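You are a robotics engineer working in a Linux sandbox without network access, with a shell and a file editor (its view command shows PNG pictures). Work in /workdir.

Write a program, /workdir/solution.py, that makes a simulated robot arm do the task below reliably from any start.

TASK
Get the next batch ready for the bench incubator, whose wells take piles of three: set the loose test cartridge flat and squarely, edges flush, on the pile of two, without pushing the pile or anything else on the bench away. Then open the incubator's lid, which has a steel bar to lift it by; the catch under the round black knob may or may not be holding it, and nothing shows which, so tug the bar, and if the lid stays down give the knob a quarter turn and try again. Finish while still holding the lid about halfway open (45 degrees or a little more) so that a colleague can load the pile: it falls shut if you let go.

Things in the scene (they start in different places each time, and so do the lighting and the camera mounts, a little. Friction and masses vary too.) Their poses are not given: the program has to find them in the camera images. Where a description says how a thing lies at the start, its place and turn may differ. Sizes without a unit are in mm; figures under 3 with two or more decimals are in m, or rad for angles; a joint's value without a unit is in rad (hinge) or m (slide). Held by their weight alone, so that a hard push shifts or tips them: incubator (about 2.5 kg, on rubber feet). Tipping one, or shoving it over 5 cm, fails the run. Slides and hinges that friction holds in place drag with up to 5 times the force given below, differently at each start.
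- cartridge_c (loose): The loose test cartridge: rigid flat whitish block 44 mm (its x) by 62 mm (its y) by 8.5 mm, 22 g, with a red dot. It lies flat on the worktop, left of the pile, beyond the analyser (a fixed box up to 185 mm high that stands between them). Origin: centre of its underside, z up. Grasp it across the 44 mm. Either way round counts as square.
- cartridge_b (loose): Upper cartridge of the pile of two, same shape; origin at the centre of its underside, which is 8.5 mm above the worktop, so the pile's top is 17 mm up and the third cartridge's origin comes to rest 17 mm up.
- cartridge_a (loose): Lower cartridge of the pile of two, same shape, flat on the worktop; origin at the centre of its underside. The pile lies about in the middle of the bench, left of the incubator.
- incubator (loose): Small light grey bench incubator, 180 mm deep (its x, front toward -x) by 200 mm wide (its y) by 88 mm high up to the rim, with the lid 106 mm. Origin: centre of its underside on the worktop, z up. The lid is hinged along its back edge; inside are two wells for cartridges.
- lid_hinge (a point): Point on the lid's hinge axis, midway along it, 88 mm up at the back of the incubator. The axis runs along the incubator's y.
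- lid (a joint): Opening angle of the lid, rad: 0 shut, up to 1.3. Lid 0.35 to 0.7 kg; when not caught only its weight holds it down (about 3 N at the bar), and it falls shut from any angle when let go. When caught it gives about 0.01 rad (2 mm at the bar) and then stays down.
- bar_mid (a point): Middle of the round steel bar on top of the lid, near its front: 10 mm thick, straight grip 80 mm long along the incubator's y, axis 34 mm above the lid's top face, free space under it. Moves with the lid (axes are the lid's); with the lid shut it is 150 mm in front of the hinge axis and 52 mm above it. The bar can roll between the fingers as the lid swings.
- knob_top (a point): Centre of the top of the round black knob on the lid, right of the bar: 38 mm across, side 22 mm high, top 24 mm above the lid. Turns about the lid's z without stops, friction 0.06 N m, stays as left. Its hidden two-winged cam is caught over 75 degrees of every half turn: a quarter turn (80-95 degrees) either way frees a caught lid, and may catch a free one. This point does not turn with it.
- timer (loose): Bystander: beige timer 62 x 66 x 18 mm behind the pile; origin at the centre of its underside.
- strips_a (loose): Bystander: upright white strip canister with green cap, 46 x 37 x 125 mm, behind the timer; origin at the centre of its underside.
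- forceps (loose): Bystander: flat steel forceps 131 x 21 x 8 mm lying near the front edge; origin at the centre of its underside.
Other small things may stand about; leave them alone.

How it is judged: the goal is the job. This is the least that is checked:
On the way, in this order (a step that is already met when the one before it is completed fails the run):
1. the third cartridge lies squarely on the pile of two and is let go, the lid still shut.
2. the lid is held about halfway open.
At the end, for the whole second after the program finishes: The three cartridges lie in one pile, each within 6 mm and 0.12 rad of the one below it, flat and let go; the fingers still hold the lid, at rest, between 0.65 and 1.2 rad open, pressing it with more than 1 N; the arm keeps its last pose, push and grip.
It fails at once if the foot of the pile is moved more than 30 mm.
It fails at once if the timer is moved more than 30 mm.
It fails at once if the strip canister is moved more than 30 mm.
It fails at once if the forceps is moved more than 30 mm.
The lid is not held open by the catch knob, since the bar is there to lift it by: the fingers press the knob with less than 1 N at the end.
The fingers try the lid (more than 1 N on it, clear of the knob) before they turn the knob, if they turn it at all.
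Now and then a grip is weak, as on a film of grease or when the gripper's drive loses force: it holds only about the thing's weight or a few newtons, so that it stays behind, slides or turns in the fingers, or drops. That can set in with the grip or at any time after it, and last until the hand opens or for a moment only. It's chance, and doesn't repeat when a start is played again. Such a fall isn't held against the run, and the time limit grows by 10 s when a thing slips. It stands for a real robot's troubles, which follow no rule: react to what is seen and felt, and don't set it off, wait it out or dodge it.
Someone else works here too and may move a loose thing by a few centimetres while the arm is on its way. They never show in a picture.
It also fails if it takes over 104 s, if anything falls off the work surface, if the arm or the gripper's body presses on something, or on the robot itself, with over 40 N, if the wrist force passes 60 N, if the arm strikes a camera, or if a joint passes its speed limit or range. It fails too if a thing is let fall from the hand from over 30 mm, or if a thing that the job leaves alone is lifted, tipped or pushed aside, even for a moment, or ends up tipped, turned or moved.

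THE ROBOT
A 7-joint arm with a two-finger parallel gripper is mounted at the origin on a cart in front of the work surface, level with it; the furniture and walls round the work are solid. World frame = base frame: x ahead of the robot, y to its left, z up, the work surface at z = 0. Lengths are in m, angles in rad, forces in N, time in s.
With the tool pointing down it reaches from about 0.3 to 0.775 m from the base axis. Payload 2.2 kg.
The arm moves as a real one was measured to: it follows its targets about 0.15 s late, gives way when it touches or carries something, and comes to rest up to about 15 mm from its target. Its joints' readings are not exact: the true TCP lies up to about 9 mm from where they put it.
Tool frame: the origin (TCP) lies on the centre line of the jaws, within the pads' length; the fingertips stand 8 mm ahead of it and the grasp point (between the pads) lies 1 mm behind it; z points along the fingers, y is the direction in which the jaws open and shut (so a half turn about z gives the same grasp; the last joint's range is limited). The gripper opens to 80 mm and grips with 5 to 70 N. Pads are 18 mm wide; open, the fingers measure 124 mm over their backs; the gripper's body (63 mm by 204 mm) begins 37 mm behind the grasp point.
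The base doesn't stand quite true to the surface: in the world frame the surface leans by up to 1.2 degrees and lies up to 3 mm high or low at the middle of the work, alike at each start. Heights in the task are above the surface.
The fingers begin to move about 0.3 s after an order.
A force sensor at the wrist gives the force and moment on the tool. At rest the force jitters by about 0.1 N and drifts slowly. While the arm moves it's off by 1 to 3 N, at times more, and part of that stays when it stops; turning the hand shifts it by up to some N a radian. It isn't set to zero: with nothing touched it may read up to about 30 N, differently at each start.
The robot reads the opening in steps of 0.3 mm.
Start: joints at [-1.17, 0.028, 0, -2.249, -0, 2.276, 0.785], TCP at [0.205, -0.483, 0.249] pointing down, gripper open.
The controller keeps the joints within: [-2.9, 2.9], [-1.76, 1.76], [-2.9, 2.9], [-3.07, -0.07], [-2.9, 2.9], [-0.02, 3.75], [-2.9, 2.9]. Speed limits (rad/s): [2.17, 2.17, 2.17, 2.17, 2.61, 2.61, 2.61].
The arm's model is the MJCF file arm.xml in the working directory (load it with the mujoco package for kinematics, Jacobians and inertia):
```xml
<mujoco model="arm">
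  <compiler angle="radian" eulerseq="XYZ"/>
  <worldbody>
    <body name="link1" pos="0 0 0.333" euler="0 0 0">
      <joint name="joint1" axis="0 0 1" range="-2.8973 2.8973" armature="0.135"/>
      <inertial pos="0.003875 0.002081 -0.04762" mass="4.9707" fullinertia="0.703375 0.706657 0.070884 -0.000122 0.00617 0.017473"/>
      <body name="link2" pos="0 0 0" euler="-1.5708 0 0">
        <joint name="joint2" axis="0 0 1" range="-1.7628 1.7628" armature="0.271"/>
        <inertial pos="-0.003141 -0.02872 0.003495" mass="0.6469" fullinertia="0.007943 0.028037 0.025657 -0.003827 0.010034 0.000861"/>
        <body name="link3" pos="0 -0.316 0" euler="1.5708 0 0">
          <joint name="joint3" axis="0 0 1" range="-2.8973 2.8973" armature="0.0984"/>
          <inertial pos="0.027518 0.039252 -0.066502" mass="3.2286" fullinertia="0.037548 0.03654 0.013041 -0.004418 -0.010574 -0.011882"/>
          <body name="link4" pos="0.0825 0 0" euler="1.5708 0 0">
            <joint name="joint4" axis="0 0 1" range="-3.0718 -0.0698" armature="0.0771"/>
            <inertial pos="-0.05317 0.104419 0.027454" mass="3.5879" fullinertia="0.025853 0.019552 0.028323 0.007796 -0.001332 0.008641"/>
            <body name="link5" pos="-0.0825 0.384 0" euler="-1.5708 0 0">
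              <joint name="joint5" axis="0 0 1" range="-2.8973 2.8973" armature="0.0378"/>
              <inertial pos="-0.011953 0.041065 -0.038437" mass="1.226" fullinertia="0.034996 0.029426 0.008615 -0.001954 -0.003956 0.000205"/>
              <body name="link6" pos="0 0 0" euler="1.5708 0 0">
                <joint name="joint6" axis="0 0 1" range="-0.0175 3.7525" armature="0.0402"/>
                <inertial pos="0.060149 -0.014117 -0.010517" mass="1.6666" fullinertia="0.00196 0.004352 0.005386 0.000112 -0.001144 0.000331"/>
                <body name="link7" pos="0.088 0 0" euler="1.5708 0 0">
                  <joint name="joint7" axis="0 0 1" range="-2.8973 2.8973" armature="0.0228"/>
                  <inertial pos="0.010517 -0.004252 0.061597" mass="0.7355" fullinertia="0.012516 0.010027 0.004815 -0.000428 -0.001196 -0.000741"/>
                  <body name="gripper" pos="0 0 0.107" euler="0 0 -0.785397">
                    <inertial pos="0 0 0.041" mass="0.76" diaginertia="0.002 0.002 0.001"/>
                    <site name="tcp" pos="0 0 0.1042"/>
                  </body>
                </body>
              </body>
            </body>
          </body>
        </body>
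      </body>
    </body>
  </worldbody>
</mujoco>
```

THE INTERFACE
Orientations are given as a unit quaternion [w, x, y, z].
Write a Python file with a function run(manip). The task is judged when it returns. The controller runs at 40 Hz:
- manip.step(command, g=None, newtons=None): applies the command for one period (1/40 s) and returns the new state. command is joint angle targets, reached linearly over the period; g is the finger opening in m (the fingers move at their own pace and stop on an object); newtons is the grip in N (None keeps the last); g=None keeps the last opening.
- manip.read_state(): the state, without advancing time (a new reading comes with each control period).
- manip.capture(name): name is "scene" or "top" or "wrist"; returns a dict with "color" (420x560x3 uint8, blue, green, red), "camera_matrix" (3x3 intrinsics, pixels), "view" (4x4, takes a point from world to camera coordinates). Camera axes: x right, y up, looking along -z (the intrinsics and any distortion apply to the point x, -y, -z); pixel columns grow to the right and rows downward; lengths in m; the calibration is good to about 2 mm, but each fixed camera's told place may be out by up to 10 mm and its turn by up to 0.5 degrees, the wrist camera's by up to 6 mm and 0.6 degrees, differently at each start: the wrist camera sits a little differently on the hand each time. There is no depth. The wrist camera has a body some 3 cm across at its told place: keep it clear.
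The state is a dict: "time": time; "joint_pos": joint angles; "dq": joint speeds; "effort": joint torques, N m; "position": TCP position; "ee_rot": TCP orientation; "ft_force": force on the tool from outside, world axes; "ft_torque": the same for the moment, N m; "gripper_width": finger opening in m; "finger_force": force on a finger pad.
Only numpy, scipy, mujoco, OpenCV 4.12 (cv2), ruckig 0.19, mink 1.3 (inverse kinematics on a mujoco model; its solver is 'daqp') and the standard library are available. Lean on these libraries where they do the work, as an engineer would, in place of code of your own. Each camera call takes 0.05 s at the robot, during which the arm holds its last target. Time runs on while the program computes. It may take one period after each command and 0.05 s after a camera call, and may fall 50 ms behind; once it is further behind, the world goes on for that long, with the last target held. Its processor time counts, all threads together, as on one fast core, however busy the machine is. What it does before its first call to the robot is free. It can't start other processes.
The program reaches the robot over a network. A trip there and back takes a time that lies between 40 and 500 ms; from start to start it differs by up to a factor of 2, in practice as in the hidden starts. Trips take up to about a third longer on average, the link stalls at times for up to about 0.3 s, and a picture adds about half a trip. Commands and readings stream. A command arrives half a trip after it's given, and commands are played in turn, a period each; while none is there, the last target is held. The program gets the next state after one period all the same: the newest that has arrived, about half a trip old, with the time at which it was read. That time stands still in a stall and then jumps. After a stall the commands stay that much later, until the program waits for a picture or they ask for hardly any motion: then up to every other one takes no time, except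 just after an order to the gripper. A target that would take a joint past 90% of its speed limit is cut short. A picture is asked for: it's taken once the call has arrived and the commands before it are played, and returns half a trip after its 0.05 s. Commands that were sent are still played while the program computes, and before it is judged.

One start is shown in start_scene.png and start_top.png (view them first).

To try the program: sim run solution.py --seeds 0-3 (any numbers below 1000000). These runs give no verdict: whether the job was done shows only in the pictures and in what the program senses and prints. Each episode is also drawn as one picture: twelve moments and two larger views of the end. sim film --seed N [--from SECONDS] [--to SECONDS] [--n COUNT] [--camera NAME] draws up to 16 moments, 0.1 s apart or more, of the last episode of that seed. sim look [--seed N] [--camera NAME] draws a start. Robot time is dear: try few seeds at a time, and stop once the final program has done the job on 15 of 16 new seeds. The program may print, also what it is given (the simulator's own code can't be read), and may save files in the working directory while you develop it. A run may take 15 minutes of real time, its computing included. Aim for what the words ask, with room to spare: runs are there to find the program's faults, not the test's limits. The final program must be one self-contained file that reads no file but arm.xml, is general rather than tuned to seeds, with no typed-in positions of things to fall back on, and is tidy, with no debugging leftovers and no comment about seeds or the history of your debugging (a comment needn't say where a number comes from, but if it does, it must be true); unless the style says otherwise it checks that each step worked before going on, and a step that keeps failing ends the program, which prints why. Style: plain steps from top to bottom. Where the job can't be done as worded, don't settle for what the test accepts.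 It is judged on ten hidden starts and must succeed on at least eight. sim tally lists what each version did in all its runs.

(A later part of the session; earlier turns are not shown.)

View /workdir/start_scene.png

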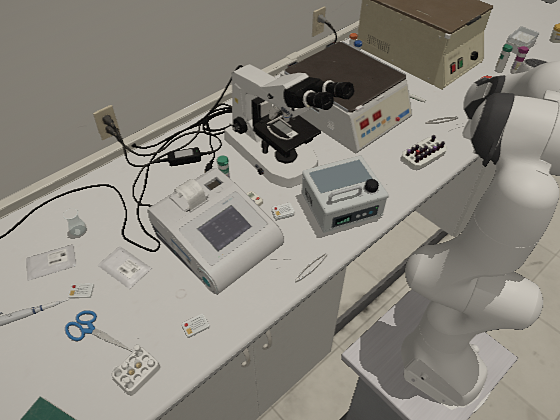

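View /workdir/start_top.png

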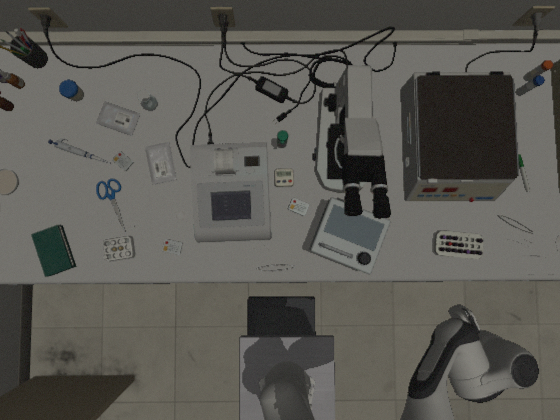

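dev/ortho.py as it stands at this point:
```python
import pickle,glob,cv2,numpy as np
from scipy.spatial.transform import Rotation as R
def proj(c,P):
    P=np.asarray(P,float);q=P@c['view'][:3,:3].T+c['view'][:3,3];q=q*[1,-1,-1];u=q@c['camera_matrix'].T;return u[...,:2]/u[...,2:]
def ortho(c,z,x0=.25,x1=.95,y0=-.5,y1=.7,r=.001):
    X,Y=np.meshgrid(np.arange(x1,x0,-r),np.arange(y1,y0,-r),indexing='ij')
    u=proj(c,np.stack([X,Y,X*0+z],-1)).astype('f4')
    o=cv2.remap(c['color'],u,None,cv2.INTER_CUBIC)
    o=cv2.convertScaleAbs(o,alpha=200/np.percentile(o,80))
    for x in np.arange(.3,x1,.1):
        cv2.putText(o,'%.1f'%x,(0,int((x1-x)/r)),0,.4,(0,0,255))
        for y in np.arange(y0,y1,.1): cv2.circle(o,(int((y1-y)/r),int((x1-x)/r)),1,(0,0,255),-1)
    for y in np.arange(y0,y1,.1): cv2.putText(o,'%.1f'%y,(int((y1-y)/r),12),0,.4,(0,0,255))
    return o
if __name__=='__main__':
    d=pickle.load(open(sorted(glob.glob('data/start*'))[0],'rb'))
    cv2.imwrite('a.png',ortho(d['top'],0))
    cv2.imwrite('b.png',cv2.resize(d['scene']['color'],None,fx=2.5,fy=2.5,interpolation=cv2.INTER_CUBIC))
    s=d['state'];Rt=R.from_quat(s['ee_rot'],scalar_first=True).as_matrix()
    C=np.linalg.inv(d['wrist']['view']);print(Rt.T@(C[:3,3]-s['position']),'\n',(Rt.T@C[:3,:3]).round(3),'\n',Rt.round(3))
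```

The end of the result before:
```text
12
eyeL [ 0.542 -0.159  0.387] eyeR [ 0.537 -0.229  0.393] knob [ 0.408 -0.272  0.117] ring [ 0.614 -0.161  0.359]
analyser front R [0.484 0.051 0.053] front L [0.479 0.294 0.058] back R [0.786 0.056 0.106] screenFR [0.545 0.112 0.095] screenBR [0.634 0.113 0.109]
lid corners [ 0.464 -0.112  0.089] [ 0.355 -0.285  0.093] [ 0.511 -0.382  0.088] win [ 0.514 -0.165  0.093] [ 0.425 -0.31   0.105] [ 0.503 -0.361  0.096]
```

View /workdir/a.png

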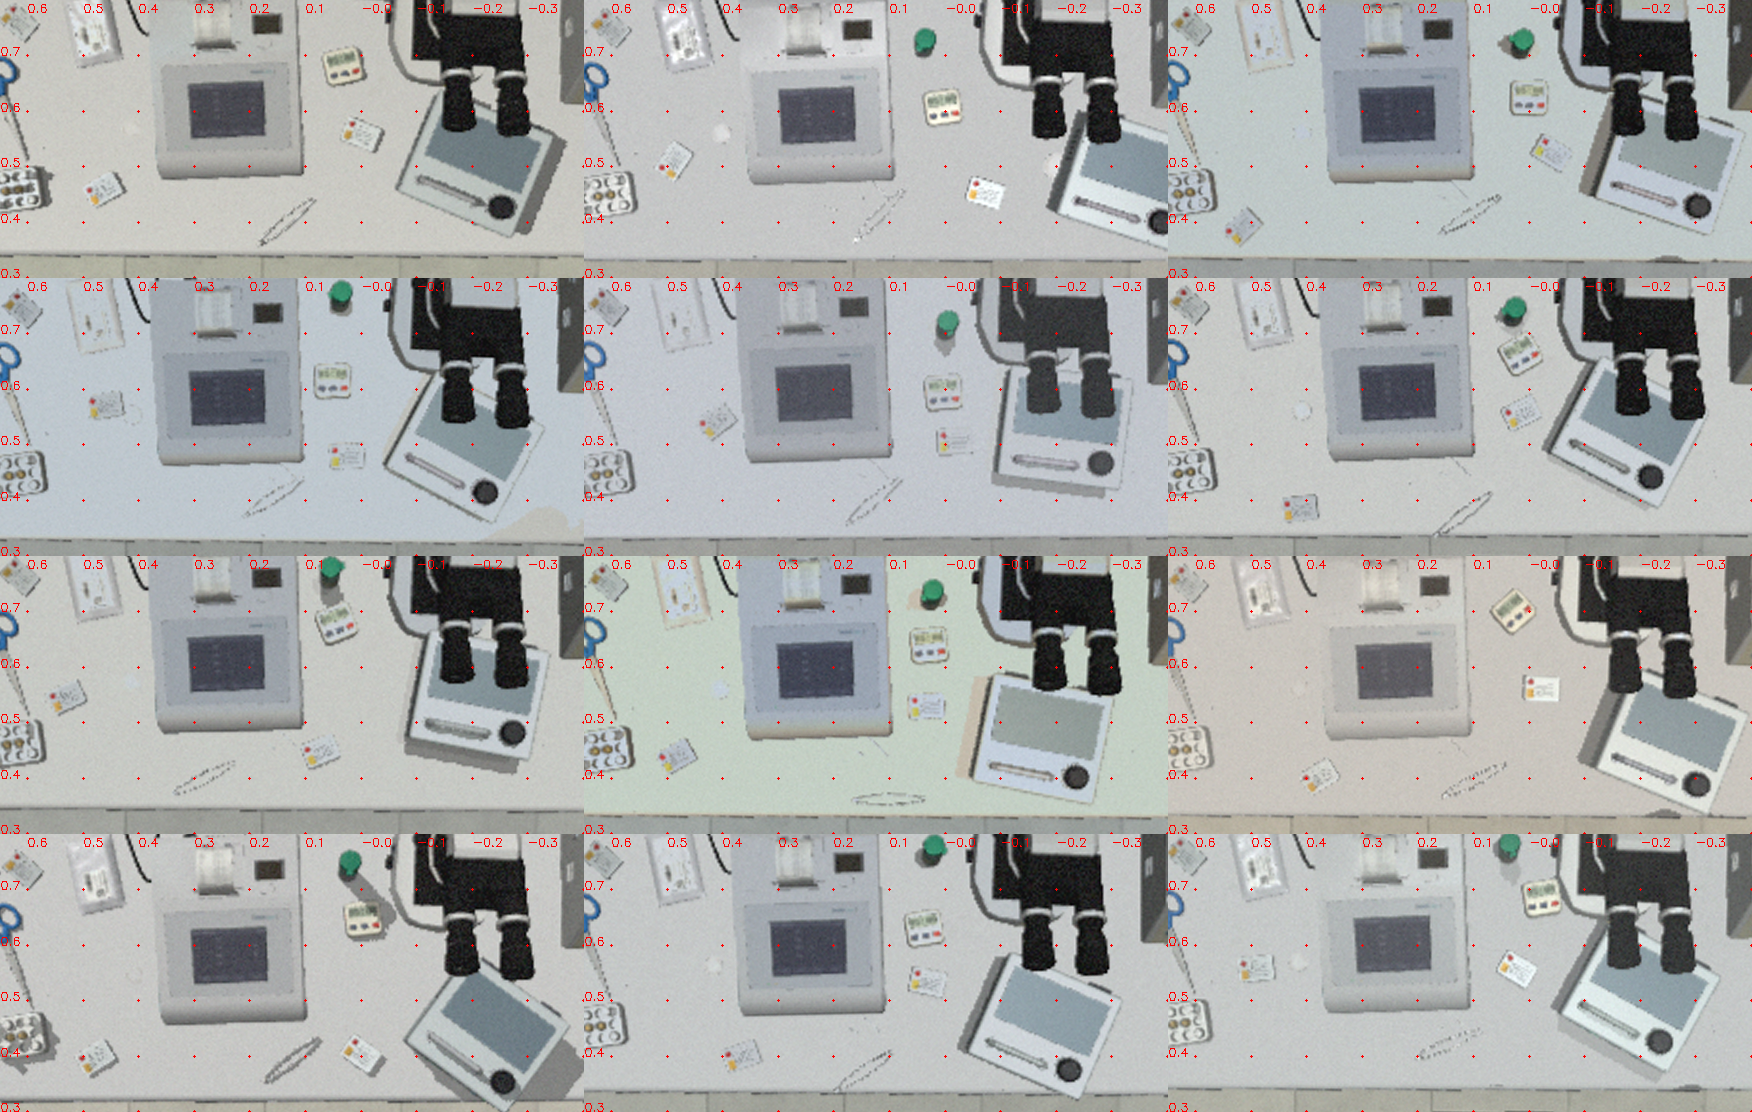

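```bash
cd /workdir; cat > dev/survey.py <<'E'
import pickle, time, numpy as np, mujoco, mink
from scipy.spatial.transform import Rotation as R, Slerp
m=mujoco.MjModel.from_xml_path('arm.xml');cfg=mink.Configuration(m)
task=mink.FrameTask('tcp','site',1.,1.,lm_damping=1e-6);post=mink.PostureTask(m,1e-2);post.set_target(np.array([0,0,0,-2.2,0,2.2,0.]))
post.set_cost(np.array([0,0,1e-2,0,0,0,0]))
def ik(p,Rm,q):
    cfg.update(q);task.set_target(mink.SE3.from_rotation_and_translation(mink.SO3.from_matrix(Rm),np.array(p)))
    for _ in range(3): cfg.integrate_inplace(mink.solve_ik(cfg,[task,post],1.,'daqp',1e-6),1.)
    return cfg.q.copy()
def down(h): return R.from_euler('xz',[np.pi,np.radians(h)]).as_matrix()
def run(manip):
    log=[];pics=[];s=manip.read_state();S=dict(q=s['joint_pos'].copy(),p=s['position'].copy(),R=R.from_quat(s['ee_rot'],scalar_first=True).as_matrix())
    def step(g=None):
        s=manip.step(S['q'],g);log.append((S['q'].copy(),S['p'].copy(),s));return s
    def move(p,Rm,T,w=.7):
        p0=S['p'];sl=Slerp([0,1],R.from_matrix([S['R'],Rm]));n=int(T*40)
        for i in range(1,n+1):
            u=i/n;u=u**3*(10-15*u+6*u*u);S['p']=p0+(np.array(p)-p0)*u;S['R']=sl(u).as_matrix();S['q']=ik(S['p'],S['R'],S['q']);step()
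        for i in range(int(w*40)): step()
    def pic(n='wrist'):
        c=manip.capture(n);c['state']=step();c['name']=n;pics.append(c);print(len(pics)-1,c['state']['time'],S['p'].round(4),((c['state']['position']-S['p'])*1000).round(1),c['state']['ft_force'].round(1))
    pic('top');pic('scene');pic()
    move([.36,-.25,.25],down(20),2.);pic()
    move([.39,-.25,.22],down(60),1.2);pic()
    move([.40,-.05,.24],down(0),1.5);pic()
    move([.43,.0,.24],down(90),1.5);pic()
    move([.43,-.02,.10],down(90),1.2);pic()
    move([.43,-.02,.05],down(90),1.);pic()
    move([.43,.0,.25],down(40),1.5);pic()
    move([.47,.1,.25],down(40),1.);pic()
    move([.47,.2,.25],down(40),1.);pic()
    move([.48,.36,.25],down(90),1.5);pic()
    move([.49,.37,.10],down(90),1.2);pic()
    for g in (.044,.02,.08):
        for i in range(50): step(g)
        pic()
    for d in ([.003,0,0],[.003,0,0],[.003,0,0],[0,.003,0],[0,.003,0],[0,.003,0],[0,0,-.003],[0,0,-.003]):
        move(S['p']+d,down(90),.3,.5)
    move([.49,.40,.04],down(90),1.);pic()
    f0=step()['ft_force']
    for i in range(200):
        S['p']=S['p']+[0,0,-.0004];S['q']=ik(S['p'],S['R'],S['q']);s=step()
        if s['ft_force'][2]-f0[2]>6:break
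    move(S['p'],S['R'],.2);pic()
    move([.49,.40,.04],down(90),1.);pic()
    pickle.dump((log,pics),open('data/survey.pkl','wb'))
E
sim run dev/survey.py --seeds 0
python3 -c "
import pickle,cv2,numpy as np
l,p=pickle.load(open('data/survey.pkl','rb'))
im=[c['color'] for c in p[2:]];im+=[im[0]*0]*5
cv2.imwrite('a.png',np.vstack([np.hstack(im[i:i+3]) for i in (0,3,6)]));cv2.imwrite('b.png',np.vstack([np.hstack(im[i:i+3]) for i in (9,12,15)]))"
```

View /workdir/a.png

View /workdir/b.png

```text
seed 0: ran (45.68 s, 0.06 s of it while the program computed)
  peaks (forces smoothed over 0.04 s; joint_speed as a share of its limit): {'wrist_N': 5.8, 'joint_speed': 0.71}
  printed:
    0 0.1917 [ 0.2048 -0.4834  0.2478] [ 0. -0.  0.] [  4.2   7.9 -13.1]
    1 0.4667 [ 0.2048 -0.4834  0.2478] [-0.   0.  -0.2] [  4.    7.8 -13.2]
    2 0.7167 [ 0.2048 -0.4834  0.2478] [-0.1  0.1 -0.8] [  4.1   7.8 -13.3]
    3 3.7 [ 0.36 -0.25  0.25] [ 1.4 -0.9 -2.7] [  0.8   5.8 -13.3]
    4 5.8917 [ 0.39 -0.25  0.22] [-4.2  2.3 -1.2] [  0.5   3.7 -13.2]
    5 8.3583 [ 0.4  -0.05  0.24] [ 5.8 -1.7 -3.8] [  1.2   6.7 -13.3]
    6 10.8417 [0.43 0.   0.24] [-1.6 -0.1 -2. ] [  1.9   2.5 -13.3]
    7 13.0 [ 0.43 -0.02  0.1 ] [-2.9  2.6 -2. ] [  1.8   2.7 -13.3]
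    8 14.9917 [ 0.43 -0.02  0.05] [-3.5  2.7 -0.7] [  1.8   2.5 -13.1]
    9 17.4833 [0.43 0.   0.25] [ 1.8 -2.  -4.2] [  0.6   4.6 -13.6]
    10 19.45 [0.47 0.1  0.25] [ 0.7 -0.6 -2.9] [  0.4   4.5 -13.4]
    11 21.4083 [0.47 0.2  0.25] [ 0.   0.4 -2.7] [  0.4   4.9 -13. ]
    12 23.9417 [0.48 0.36 0.25] [-0.6  1.  -2.6] [  1.9   2.6 -13.2]
    13 26.1083 [0.49 0.37 0.1 ] [-3.1 -1.4 -1.5] [  1.8   2.5 -12.5]
    14 27.6333 [0.49 0.37 0.1 ] [-3.1 -1.4 -1.5] [  1.6   2.6 -12.8]
    15 29.15 [0.49 0.37 0.1 ] [-3.1 -1.4 -1.5] [  1.7   2.5 -12.9]
    16 30.6833 [0.49 0.37 0.1 ] [-3.1 -1.4 -1.5] [  1.6   2.4 -12.8]
    17 39.0333 [0.49 0.4  0.04] [-2.8 -2.6 -0.9] [  2.1   2.6 -13.2]
    18 42.1917 [0.49   0.4    0.0084] [-3.9 -3.5  5.2] [-0.3  1.6 -7.9]
    19 44.2667 [0.49 0.4  0.04] [ 5.5  4.2 -6.5] [  1.7   2.8 -13.4]
seed 0 drawn, picture: /workdir/pics/film_15_0.png
1 run
```

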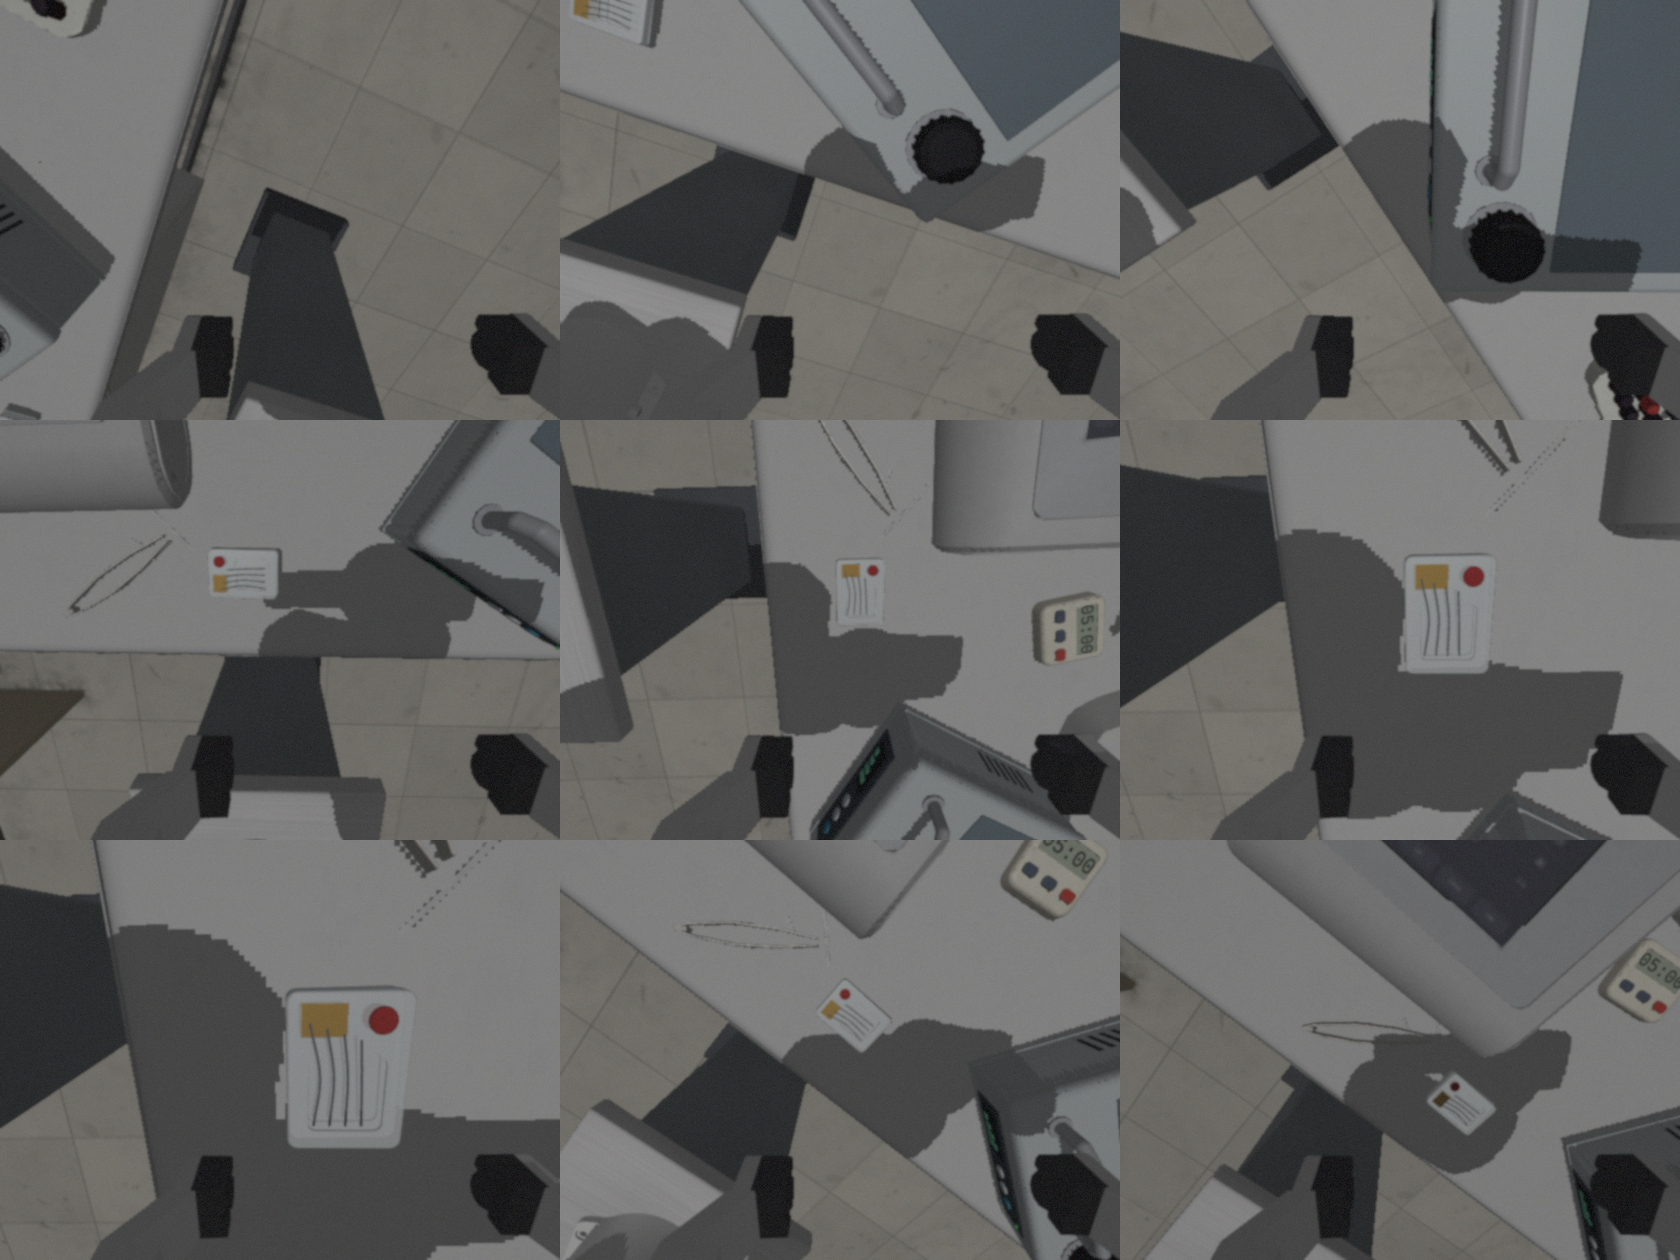

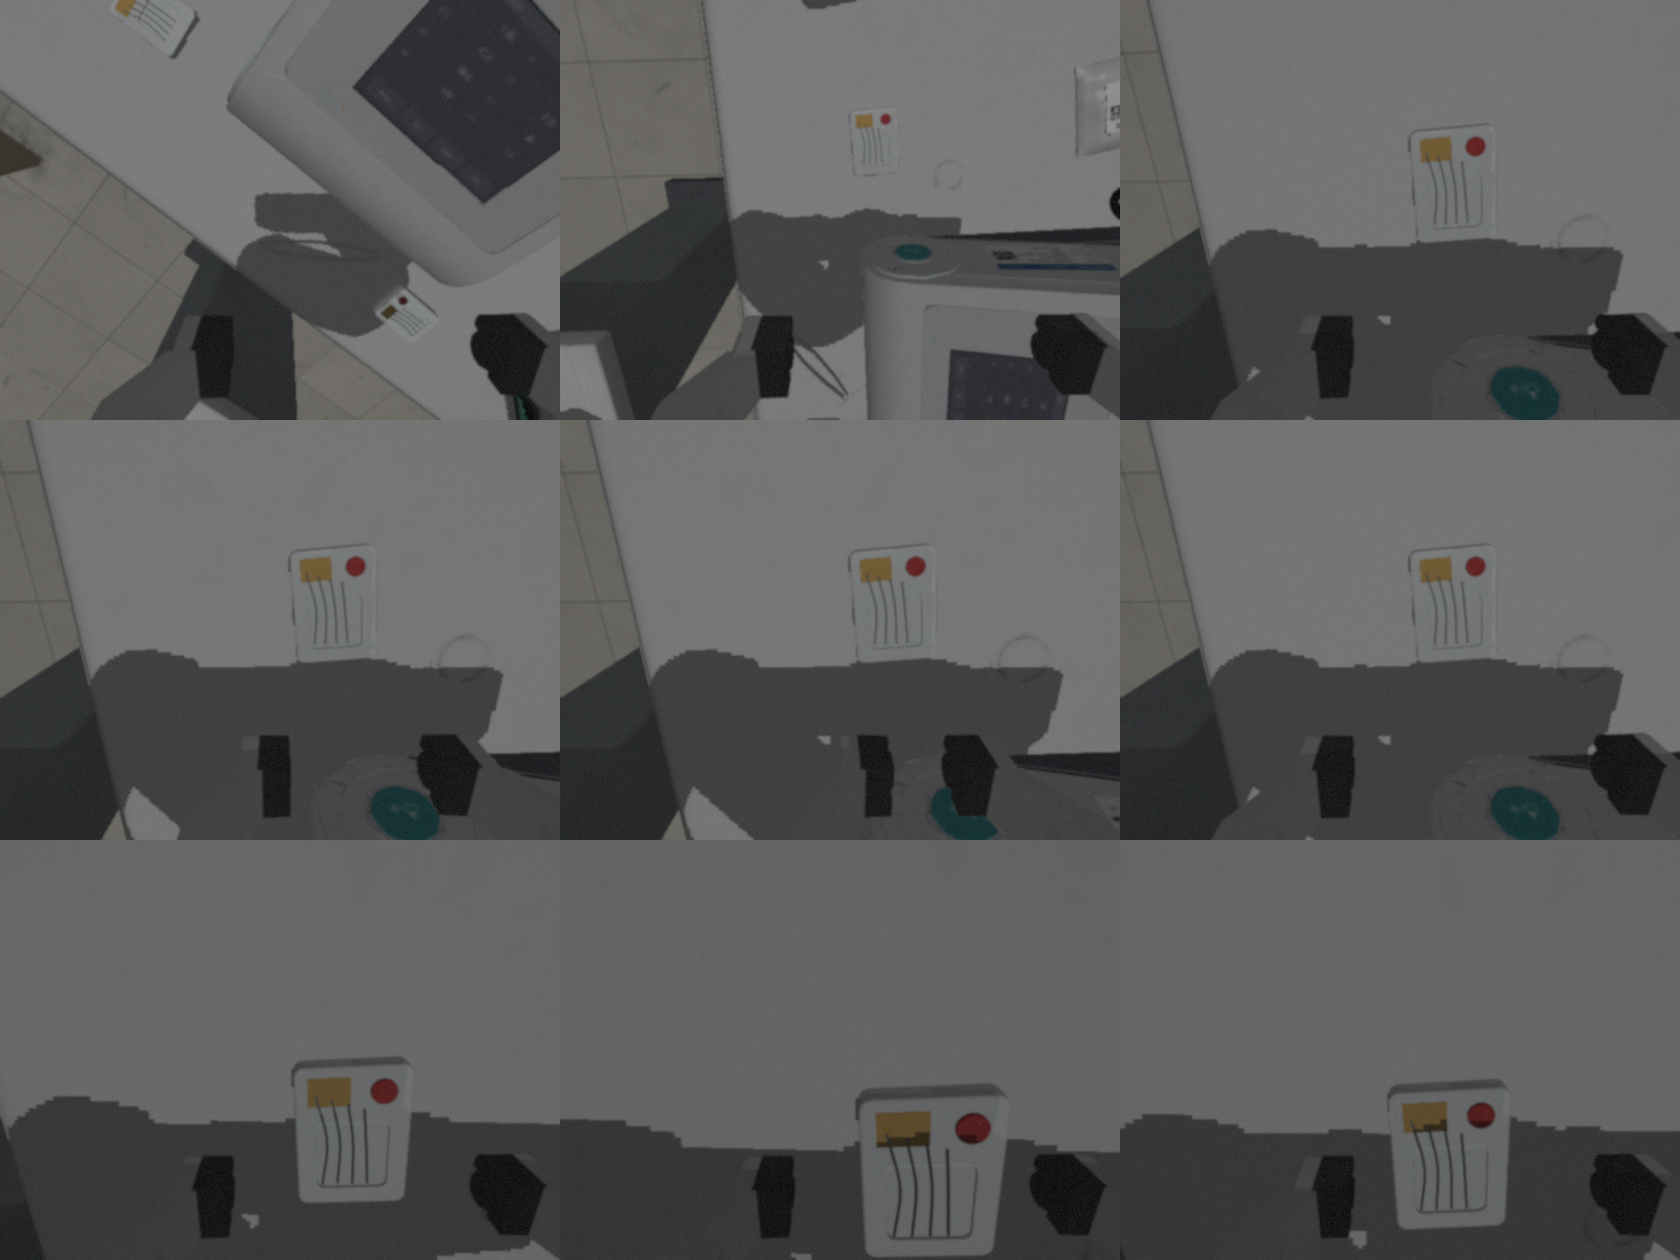

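```bash
cd /workdir; cat > dev/an1.py <<'E'
import sys;sys.path.insert(0,'dev')
from ortho import *
import mujoco
np.set_printoptions(precision=2,suppress=True,linewidth=160)
l,p=pickle.load(open('data/survey.pkl','rb'))
def z(i,x,y,w,h,f): return cv2.resize(cv2.convertScaleAbs(p[i]['color'][y:y+h,x:x+w],alpha=1.7),None,fx=f,fy=f,interpolation=cv2.INTER_CUBIC)
cv2.imwrite('a.png',np.vstack([np.hstack([z(18,280,220,200,200,4),z(8,250,130,200,200,4)]),z(17,160,295,400,125,4)]))
t=np.array([s['time'] for _,_,s in l]);qc=np.array([a for a,_,_ in l]);q=np.array([s['joint_pos'] for _,_,s in l]);tau=np.array([s['effort'] for _,_,s in l]);dq=np.array([s['dq'] for _,_,s in l])
pc=np.array([a for _,a,_ in l]);pm=np.array([s['position'] for _,_,s in l]);F=np.array([s['ft_force'] for _,_,s in l])
print([ (k,round(float(np.abs(qc[:-k]-q[k:]).mean()),4)) for k in range(4,20,2)])
for i in np.where((t>30.5)&(t<44))[0][::5]: print(round(t[i],2),pc[i]*1000,(pm[i]-pc[i])*1000,(qc[i]-q[i])*1000,F[i])
for i in np.where((t>26)&(t<28))[0][::4]: print(round(t[i],2),l[i][2]['gripper_width'],l[i][2]['finger_force'])
E
python3 dev/an1.py; python3 -c "import matplotlib"
```

View /workdir/a.png

```text
[(4, 0.0233), (6, 0.0208), (8, 0.0183), (10, 0.0157), (12, 0.0132), (14, 0.0114), (16, 0.0117), (18, 0.0128)]
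30.68 [490. 370. 100.] [-3.08 -1.38 -1.54] [ 11.11   0.78 -11.65   3.18  -0.02   9.43 -14.89] [  1.6    2.45 -12.76]
30.82 [491.04 370.   100.  ] [-4.12 -1.38 -1.54] [ 10.1    2.72 -11.66   6.6   -0.01   7.94 -15.89] [  1.59   2.42 -12.82]
30.94 [492.89 370.   100.  ] [-5.97 -1.39 -1.54] [  8.28   6.17 -11.65  12.7   -0.01   5.3  -17.7 ] [  1.55   2.4  -12.78]
31.07 [493. 370. 100.] [-5.97 -1.31 -1.44] [  8.18   6.37 -11.65  12.78  -0.01   5.15 -17.82] [  1.43   2.36 -12.85]
31.18 [493. 370. 100.] [-5.2  -0.88 -0.73] [  8.18   6.36 -11.48  10.9   -0.01   5.14 -17.82] [  1.78   2.65 -12.88]
31.32 [493. 370. 100.] [-4.56 -0.76 -0.24] [  8.17   6.37 -11.01   9.65  -0.01   5.14 -17.82] [  2.12   2.59 -13.22]
31.44 [493. 370. 100.] [-4.53 -0.79 -0.24] [  8.19   6.37 -10.97   9.65  -0.01   5.14 -17.82] [  2.01   2.53 -13.2 ]
31.57 [493.31 370.   100.  ] [-4.85 -0.79 -0.24] [  7.88   6.94 -10.96  10.67  -0.01   4.69 -18.13] [  1.97   2.5  -13.1 ]
31.68 [495.37 370.   100.  ] [-6.91 -0.79 -0.25] [  5.88  10.81 -10.97  17.51  -0.01   1.74 -20.11] [  1.92   2.59 -13.16]
31.81 [496. 370. 100.] [-7.5  -0.8  -0.24] [  5.27  11.98 -10.91  19.55  -0.02   0.83 -20.72] [  1.84   2.65 -13.08]
31.82 [496. 370. 100.] [-7.48 -0.82 -0.23] [  5.28  11.97 -10.88  19.53  -0.     0.83 -20.72] [  2.05   2.63 -13.13]
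32.07 [496. 370. 100.] [-4.79 -0.87  0.12] [  5.27   8.66  -8.33  13.32  -0.01   0.83 -18.6 ] [  1.96   2.86 -13.06]
32.17 [496. 370. 100.] [-4.53 -0.76 -0.24] [  5.28   7.28  -8.23  12.05  -0.01   0.83 -18.47] [  1.69   2.65 -12.9 ]
32.32 [496.02 370.   100.  ] [-4.52 -0.74 -0.43] [  5.26   6.79  -8.23  11.77  -0.02   0.81 -18.47] [  1.84   2.62 -13.24]
32.44 [497.5 370.  100. ] [-5.96 -0.71 -0.38] [  3.83   9.59  -8.23  16.6   -0.01  -1.35 -19.9 ] [  1.71   2.69 -12.99]
32.57 [498.98 370.   100.  ] [-7.43 -0.68 -0.37] [  2.39  12.39  -8.23  21.52  -0.01  -3.51 -21.34] [  1.68   2.71 -13.06]
32.69 [499. 370. 100.] [-6.93 -0.56 -0.15] [  2.39  11.98  -7.92  20.31  -0.01  -3.54 -20.93] [  1.53   2.87 -12.7 ]
32.82 [499. 370. 100.] [-5.2  -0.48  0.11] [  2.38   9.77  -6.43  16.11  -0.01  -3.53 -19.53] [  1.69   2.39 -12.57]
32.94 [499. 370. 100.] [-4.39 -0.39 -0.22] [  2.39   7.63  -5.8   13.54  -0.02  -3.53 -18.92] [  1.25   2.59 -13.1 ]
33.07 [499. 370. 100.] [-4.33 -0.35 -0.54] [  2.38   6.73  -5.79  12.95  -0.    -3.55 -18.9 ] [  1.34   2.74 -12.86]
33.18 [499.   370.63 100.  ] [-4.3  -0.96 -0.54] [  3.2    7.56  -5.79  14.4   -0.01  -4.21 -18.09] [  1.56   2.8  -12.67]
33.32 [499.   372.69 100.  ] [-4.26 -3.   -0.5 ] [  5.86  10.47  -5.79  19.45  -0.02  -6.45 -15.43] [  1.46   2.61 -12.76]
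33.43 [499. 373. 100.] [-4.2  -3.26 -0.44] [  6.26  10.89  -5.79  20.05  -0.01  -6.79 -15.02] [  1.48   2.55 -12.63]
33.57 [499. 373. 100.] [-3.48 -2.73 -0.14] [  6.25   9.82  -5.78  17.58  -0.01  -6.8  -15.03] [  1.67   2.54 -13.  ]
33.68 [499. 373. 100.] [-2.92 -2.15 -0.17] [  6.06   8.18  -5.8   15.04  -0.01  -6.79 -15.02] [  1.85   2.69 -13.12]
33.82 [499. 373. 100.] [-2.84 -1.97 -0.52] [  5.9    7.01  -5.79  14.08  -0.01  -6.79 -15.03] [  1.95   2.63 -13.05]
33.94 [499.   373.11 100.  ] [-2.82 -2.07 -0.59] [  6.04   6.97  -5.78  14.21  -0.01  -6.91 -14.9 ] [  1.6    2.64 -13.13]
34.06 [499.   374.96 100.  ] [-2.78 -3.89 -0.55] [  8.42   9.61  -5.79  18.77  -0.01  -8.94 -12.52] [  1.8    2.58 -13.09]
34.19 [499. 376. 100.] [-2.78 -4.87 -0.52] [  9.67  11.08  -5.79  21.31  -0.02 -10.08 -11.19] [  1.6    2.43 -13.3 ]
34.31 [499. 376. 100.] [-2.75 -3.98 -0.32] [  8.56  10.46  -5.8   19.8   -0.02 -10.08 -11.19] [  1.59   2.5  -13.42]
34.44 [499. 376. 100.] [-2.84 -2.12 -0.23] [  6.06   8.6   -5.79  16.61  -0.   -10.08 -11.18] [  1.75   2.36 -13.22]
34.56 [499. 376. 100.] [-2.85 -1.55 -0.49] [  5.31   7.32  -5.79  15.24  -0.01 -10.08 -11.19] [  1.51   2.65 -13.05]
34.68 [499. 376. 100.] [-2.82 -1.52 -0.68] [  5.31   6.8   -5.79  14.89  -0.02 -10.08 -11.19] [  1.95   2.35 -12.82]
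34.82 [499.   377.04 100.  ] [-2.78 -2.53 -0.64] [  6.64   8.29  -5.79  17.42  -0.   -11.23  -9.86] [  1.79   2.6  -12.82]
34.94 [499.   378.89 100.  ] [-2.76 -4.38 -0.62] [  9.01  10.95  -5.79  22.11  -0.   -13.29  -7.5 ] [  1.98   2.44 -13.06]
35.05 [499. 379. 100.] [-2.67 -4.37 -0.55] [  9.09  11.    -5.8   22.03  -0.01 -13.41  -7.36] [  1.91   2.31 -13.13]
35.19 [499. 379. 100.] [-2.44 -2.85 -0.28] [  7.36   9.44  -5.78  18.86  -0.01 -13.41  -7.37] [  1.86   2.42 -12.91]
35.32 [499. 379. 100.] [-2.55 -1.59 -0.47] [  5.64   7.69  -5.8   16.52  -0.02 -13.41  -7.37] [  1.56   2.53 -13.01]
35.43 [499. 379. 100.] [-2.52 -1.46 -0.72] [  5.5    6.89  -5.79  15.89  -0.01 -13.41  -7.36] [  1.81   2.18 -13.24]
35.57 [499.   379.    99.69] [-2.5  -1.44 -0.44] [  5.5    7.36  -5.79  15.81  -0.02 -12.86  -7.36] [  1.79   2.16 -13.14]
35.69 [499.   379.    97.63] [-2.47 -1.42  1.65] [ 5.5  11.39 -5.8  16.11 -0.01 -9.2  -7.36] [  1.85   2.26 -13.22]
35.82 [499. 379.  97.] [-2.49 -1.43  2.21] [ 5.51 12.52 -5.8  16.22 -0.01 -8.09 -7.36] [  1.66   2.44 -13.24]
35.93 [499. 379.  97.] [-2.76 -1.65  1.28] [ 5.51 11.03 -5.79 16.22 -0.01 -8.08 -7.36] [  1.5    2.43 -12.76]
36.06 [499. 379.  97.] [-3.16 -1.94 -0.42] [ 5.51  8.   -5.8  15.74 -0.02 -8.07 -7.36] [  1.98   2.73 -12.6 ]
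36.19 [499. 379.  97.] [-2.98 -1.8  -0.95] [ 5.5   6.31 -5.79 14.4  -0.   -8.09 -7.37] [  1.89   2.63 -12.89]
36.3 [499.   379.    96.98] [-2.78 -1.64 -0.74] [ 5.5   6.28 -5.8  13.81 -0.01 -8.05 -7.37] [  2.05   2.62 -13.04]
36.44 [499.  379.   95.5] [-2.71 -1.6   0.82] [ 5.51  9.22 -5.8  13.93 -0.01 -5.42 -7.36] [  1.89   2.67 -13.1 ]
36.55 [499.   379.    94.02] [-2.7  -1.6   2.31] [ 5.51 12.16 -5.79 14.24 -0.01 -2.8  -7.37] [  1.98   2.71 -13.02]
36.68 [499. 379.  94.] [-2.81 -1.68  1.98] [ 5.51 11.64 -5.79 14.25 -0.01 -2.78 -7.36] [  1.91   2.62 -13.17]
36.82 [499. 379.  94.] [-3.33 -2.07  0.24] [ 5.5   8.82 -5.79 14.22 -0.01 -2.77 -7.36] [  1.99   2.26 -13.12]
36.93 [499. 379.  94.] [-3.45 -2.16 -0.79] [ 5.51  6.68 -5.79 13.43 -0.02 -2.78 -7.36] [  2.16   3.12 -13.28]
37.07 [499. 379.  94.] [-3.19 -1.95 -0.69] [ 5.5   6.28 -5.8  12.52 -0.01 -2.77 -7.37] [  2.17   2.55 -13.1 ]
37.19 [498.92 379.18  93.54] [-2.98 -2.03 -0.08] [ 5.81  7.32 -5.79 12.47 -0.01 -2.06 -7.05] [  2.13   2.59 -12.91]
37.31 [498.29 380.66  89.74] [-2.34 -3.52  3.72] [ 8.29 15.8  -5.78 15.03 -0.    3.86 -4.58] [  2.13   2.56 -12.96]
37.44 [496.88 383.94  81.3 ] [-0.96 -6.82 12.07] [13.81 34.69 -5.79 21.18 -0.   16.75  0.93] [  2.08   2.5  -12.94]
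37.56 [494.92 388.52  69.53] [  0.36 -11.43  22.39] [20.9  59.33 -5.79 30.75 -0.01 34.12  8.61] [  2.21   2.25 -13.02]
37.67 [492.86 393.33  57.14] [  0.23 -15.31  29.94] [25.62 79.29 -5.8  40.33 -0.02 51.06 16.63] [  1.68   1.67 -12.34]
37.82 [491.18 397.24  47.11] [ -1.36 -15.23  28.39] [23.83 78.75 -5.78 44.36 -0.02 50.44 23.11] [  1.43   2.92 -12.84]
37.93 [490.24 399.44  41.44] [ -2.92 -12.93  21.36] [19.33 63.91 -5.79 41.37 -0.01 39.43 26.76] [  1.05   2.38 -12.04]
38.07 [490.   400.    40.01] [-4.4  -8.58  9.26] [12.4  34.77 -5.78 28.87 -0.   22.79 26.98] [  1.81   3.4  -13.09]
38.19 [490. 400.  40.] [-4.67 -5.19  1.05] [ 7.92 12.92 -5.79 16.27  0.   13.01 24.57] [  1.89   2.34 -12.83]
38.31 [490. 400.  40.] [-4.   -3.62 -1.69] [ 6.65  3.83 -5.79  8.64  0.   10.9  23.6 ] [  2.22   2.75 -13.65]
38.44 [490. 400.  40.] [-3.03 -2.84 -1.13] [ 6.65  2.9  -5.79  5.53 -0.01 10.9  23.59] [  2.46   2.12 -12.69]
38.55 [490. 400.  40.] [-2.75 -2.61 -0.86] [ 6.65  2.91 -5.79  4.8  -0.02 10.9  23.59] [  2.09   2.59 -13.  ]
38.69 [490. 400.  40.] [-2.76 -2.61 -0.87] [ 6.64  2.91 -5.8   4.8  -0.01 10.9  23.6 ] [  2.1    2.52 -13.31]
39.03 [490. 400.  40.] [-2.76 -2.61 -0.87] [ 6.65  2.91 -5.8   4.81 -0.02 10.9  23.6 ] [  2.07   2.57 -13.25]
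39.17 [490.  400.   38.4] [-2.76 -2.61  0.73] [ 6.65  6.38 -5.79  5.84 -0.01 13.34 23.6 ] [  1.99   2.73 -13.2 ]
39.31 [490.  400.   36.4] [-2.76 -2.61  2.74] [ 6.65 10.75 -5.8   7.18 -0.02 16.36 23.6 ] [  2.03   2.73 -13.23]
39.41 [490.  400.   34.4] [-2.79 -2.65  4.62] [ 6.65 14.94 -5.78  8.54 -0.02 19.37 23.6 ] [  2.08   2.59 -13.01]
39.55 [490.  400.   32.4] [-3.34 -3.08  5.1 ] [ 6.65 16.89 -5.79  9.95 -0.01 22.24 23.59] [  2.     2.78 -13.44]
39.67 [490.  400.   30.4] [-3.8  -3.44  4.84] [ 6.65 17.3  -5.79 11.38 -0.   22.38 23.6 ] [  1.93   2.79 -12.55]
39.8 [490.  400.   28.4] [-4.02 -3.63  4.62] [ 6.66 17.51 -5.8  12.59 -0.   21.35 23.59] [  1.34   2.44 -13.35]
39.93 [490.  400.   26.4] [-4.03 -3.63  4.67] [ 6.65 17.69 -5.78 12.87 -0.02 21.12 23.6 ] [  2.06   2.75 -12.71]
40.06 [490.  400.   24.4] [-4.02 -3.62  4.83] [ 6.65 18.05 -5.79 13.03 -0.02 21.33 23.6 ] [  1.83   2.96 -13.39]
40.18 [490.  400.   22.4] [-4.04 -3.63  4.83] [ 6.65 18.13 -5.79 13.19 -0.01 21.31 23.6 ] [  2.12   2.72 -13.13]
40.31 [490.  400.   20.4] [-4.04 -3.62  4.84] [ 6.65 18.16 -5.79 13.25 -0.01 21.27 23.6 ] [  1.88   3.03 -13.28]
40.43 [490.  400.   18.4] [-4.02 -3.6   4.93] [ 6.64 18.33 -5.79 13.31 -0.01 21.39 23.59] [  1.78   2.82 -13.01]
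40.56 [490.  400.   16.4] [-4.03 -3.61  4.96] [ 6.65 18.44 -5.79 13.44 -0.01 21.44 23.59] [  2.14   2.76 -12.86]
40.68 [490.  400.   14.4] [-4.04 -3.61  4.96] [ 6.64 18.47 -5.79 13.54 -0.01 21.4  23.6 ] [  2.35   2.21 -12.77]
40.8 [490.  400.   12.4] [-4.03 -3.6   5.1 ] [ 6.65 18.79 -5.79 13.71 -0.02 21.55 23.6 ] [  1.64   2.63 -13.05]
40.92 [490.  400.   10.4] [-4.02 -3.6   5.1 ] [ 6.66 18.82 -5.8  13.77 -0.01 21.53 23.6 ] [  1.53   2.71 -13.1 ]
41.06 [490.  400.    8.4] [-3.96 -3.55  5.17] [ 6.66 18.91 -5.79 13.85 -0.02 21.25 23.29] [-3.31 -0.77 -3.24]
41.16 [490.  400.    8.4] [-3.91 -3.46  5.23] [ 6.6  18.89 -5.79 13.64 -0.   21.26 21.74] [-0.25  1.45 -8.92]
41.31 [490.  400.    8.4] [-3.93 -3.47  5.17] [ 6.6  18.78 -5.79 13.63 -0.01 21.24 21.52] [-0.36  1.66 -7.85]
41.41 [490.  400.    8.4] [-3.93 -3.47  5.17] [ 6.59 18.8  -5.79 13.63  0.   21.26 21.47] [-0.42  1.68 -7.74]
41.55 [490.  400.    8.4] [-3.93 -3.46  5.18] [ 6.58 18.8  -5.78 13.63 -0.01 21.25 21.47] [-0.43  1.66 -7.85]
41.68 [490.  400.    8.4] [-3.94 -3.47  5.17] [ 6.58 18.8  -5.78 13.64 -0.01 21.25 21.46] [-0.39  1.56 -7.88]
41.81 [490.  400.    8.4] [-3.94 -3.48  5.17] [ 6.59 18.79 -5.78 13.64 -0.01 21.25 21.47] [-0.46  1.71 -7.93]
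41.92 [490.  400.    8.4] [-3.94 -3.47  5.16] [ 6.59 18.78 -5.8  13.64 -0.01 21.26 21.48] [-0.39  1.64 -7.77]
42.28 [490.   400.     8.52] [-3.94 -3.47  5.05] [ 6.59 18.52 -5.79 13.53 -0.02 21.09 21.46] [-0.37  1.69 -7.83]
42.42 [490.   400.    10.23] [-3.94 -3.47  3.34] [ 6.58 14.63 -5.79 12.   -0.01 18.72 21.46] [-0.5   1.57 -7.93]
42.53 [490.   400.    14.65] [-3.94 -3.48 -1.08] [ 6.59  4.61 -5.79  8.17 -0.01 12.54 21.47] [-0.45  1.64 -7.91]
42.66 [490.   400.    21.26] [-3.91 -3.44 -7.66] [  6.58 -10.23  -5.79   2.66  -0.02   3.12  21.41] [-0.6   1.45 -8.1 ]
42.79 [490.   400.    28.58] [ -3.77  -3.31 -14.85] [  6.55 -26.52  -5.79  -3.34  -0.    -7.53  20.73] [  0.21   1.47 -11.28]
42.92 [490.   400.    34.85] [ -1.9   -1.79 -19.38] [  6.55 -40.27  -5.79 -12.63  -0.01 -16.85  20.74] [  1.66   2.52 -13.82]
43.03 [490.   400.    38.72] [  0.68   0.3  -19.46] [  6.55 -45.29  -5.8  -19.77  -0.01 -22.69  20.73] [  2.09   3.27 -13.04]
43.16 [490.   400.    39.96] [  3.2    2.31 -14.16] [  6.56 -37.73  -5.79 -20.66  -0.   -24.59  20.74] [  2.29   3.51 -13.99]
43.29 [490. 400.  40.] [ 5.52  4.17 -7.97] [  6.56 -28.03  -5.78 -20.66  -0.02 -24.65  20.73] [  1.85   1.59 -12.39]
43.41 [490. 400.  40.] [ 6.18  4.71 -5.91] [  6.55 -24.64  -5.79 -20.39  -0.01 -24.5   20.73] [  1.72   2.95 -13.43]
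43.53 [490. 400.  40.] [ 5.76  4.37 -6.27] [  6.55 -24.51  -5.78 -19.21  -0.01 -24.5   20.73] [  1.58   2.72 -13.38]
43.67 [490. 400.  40.] [ 5.51  4.17 -6.51] [  6.55 -24.5   -5.79 -18.55  -0.01 -24.5   20.73] [  1.74   2.65 -13.4 ]
43.78 [490. 400.  40.] [ 5.52  4.17 -6.5 ] [  6.56 -24.49  -5.79 -18.54  -0.02 -24.5   20.73] [  1.51   2.84 -13.26]
43.88 [490. 400.  40.] [ 5.51  4.17 -6.51] [  6.54 -24.5   -5.77 -18.54  -0.01 -24.5   20.72] [  1.7    2.69 -13.37]
26.11 0.080618 0.0
26.21 0.080618 0.0
26.31 0.080618 0.0
26.4 0.080618 0.0
26.5 0.080618 0.0
26.61 0.077158 0.0
26.7 0.068854 0.0
26.8 0.059166 0.0
26.89 0.049824 0.0
26.92 0.047402 0.0
26.92 0.047402 0.0
27.19 0.043942 0.0
27.3 0.043942 0.0
27.65 0.043942 0.0
27.75 0.043942 0.0
27.86 0.043942 0.0
27.96 0.043942 0.0
Traceback (most recent call last):
  File "<string>", line 1, in <module>
    import matplotlib
ModuleNotFoundError: No module named 'matplotlib'
```

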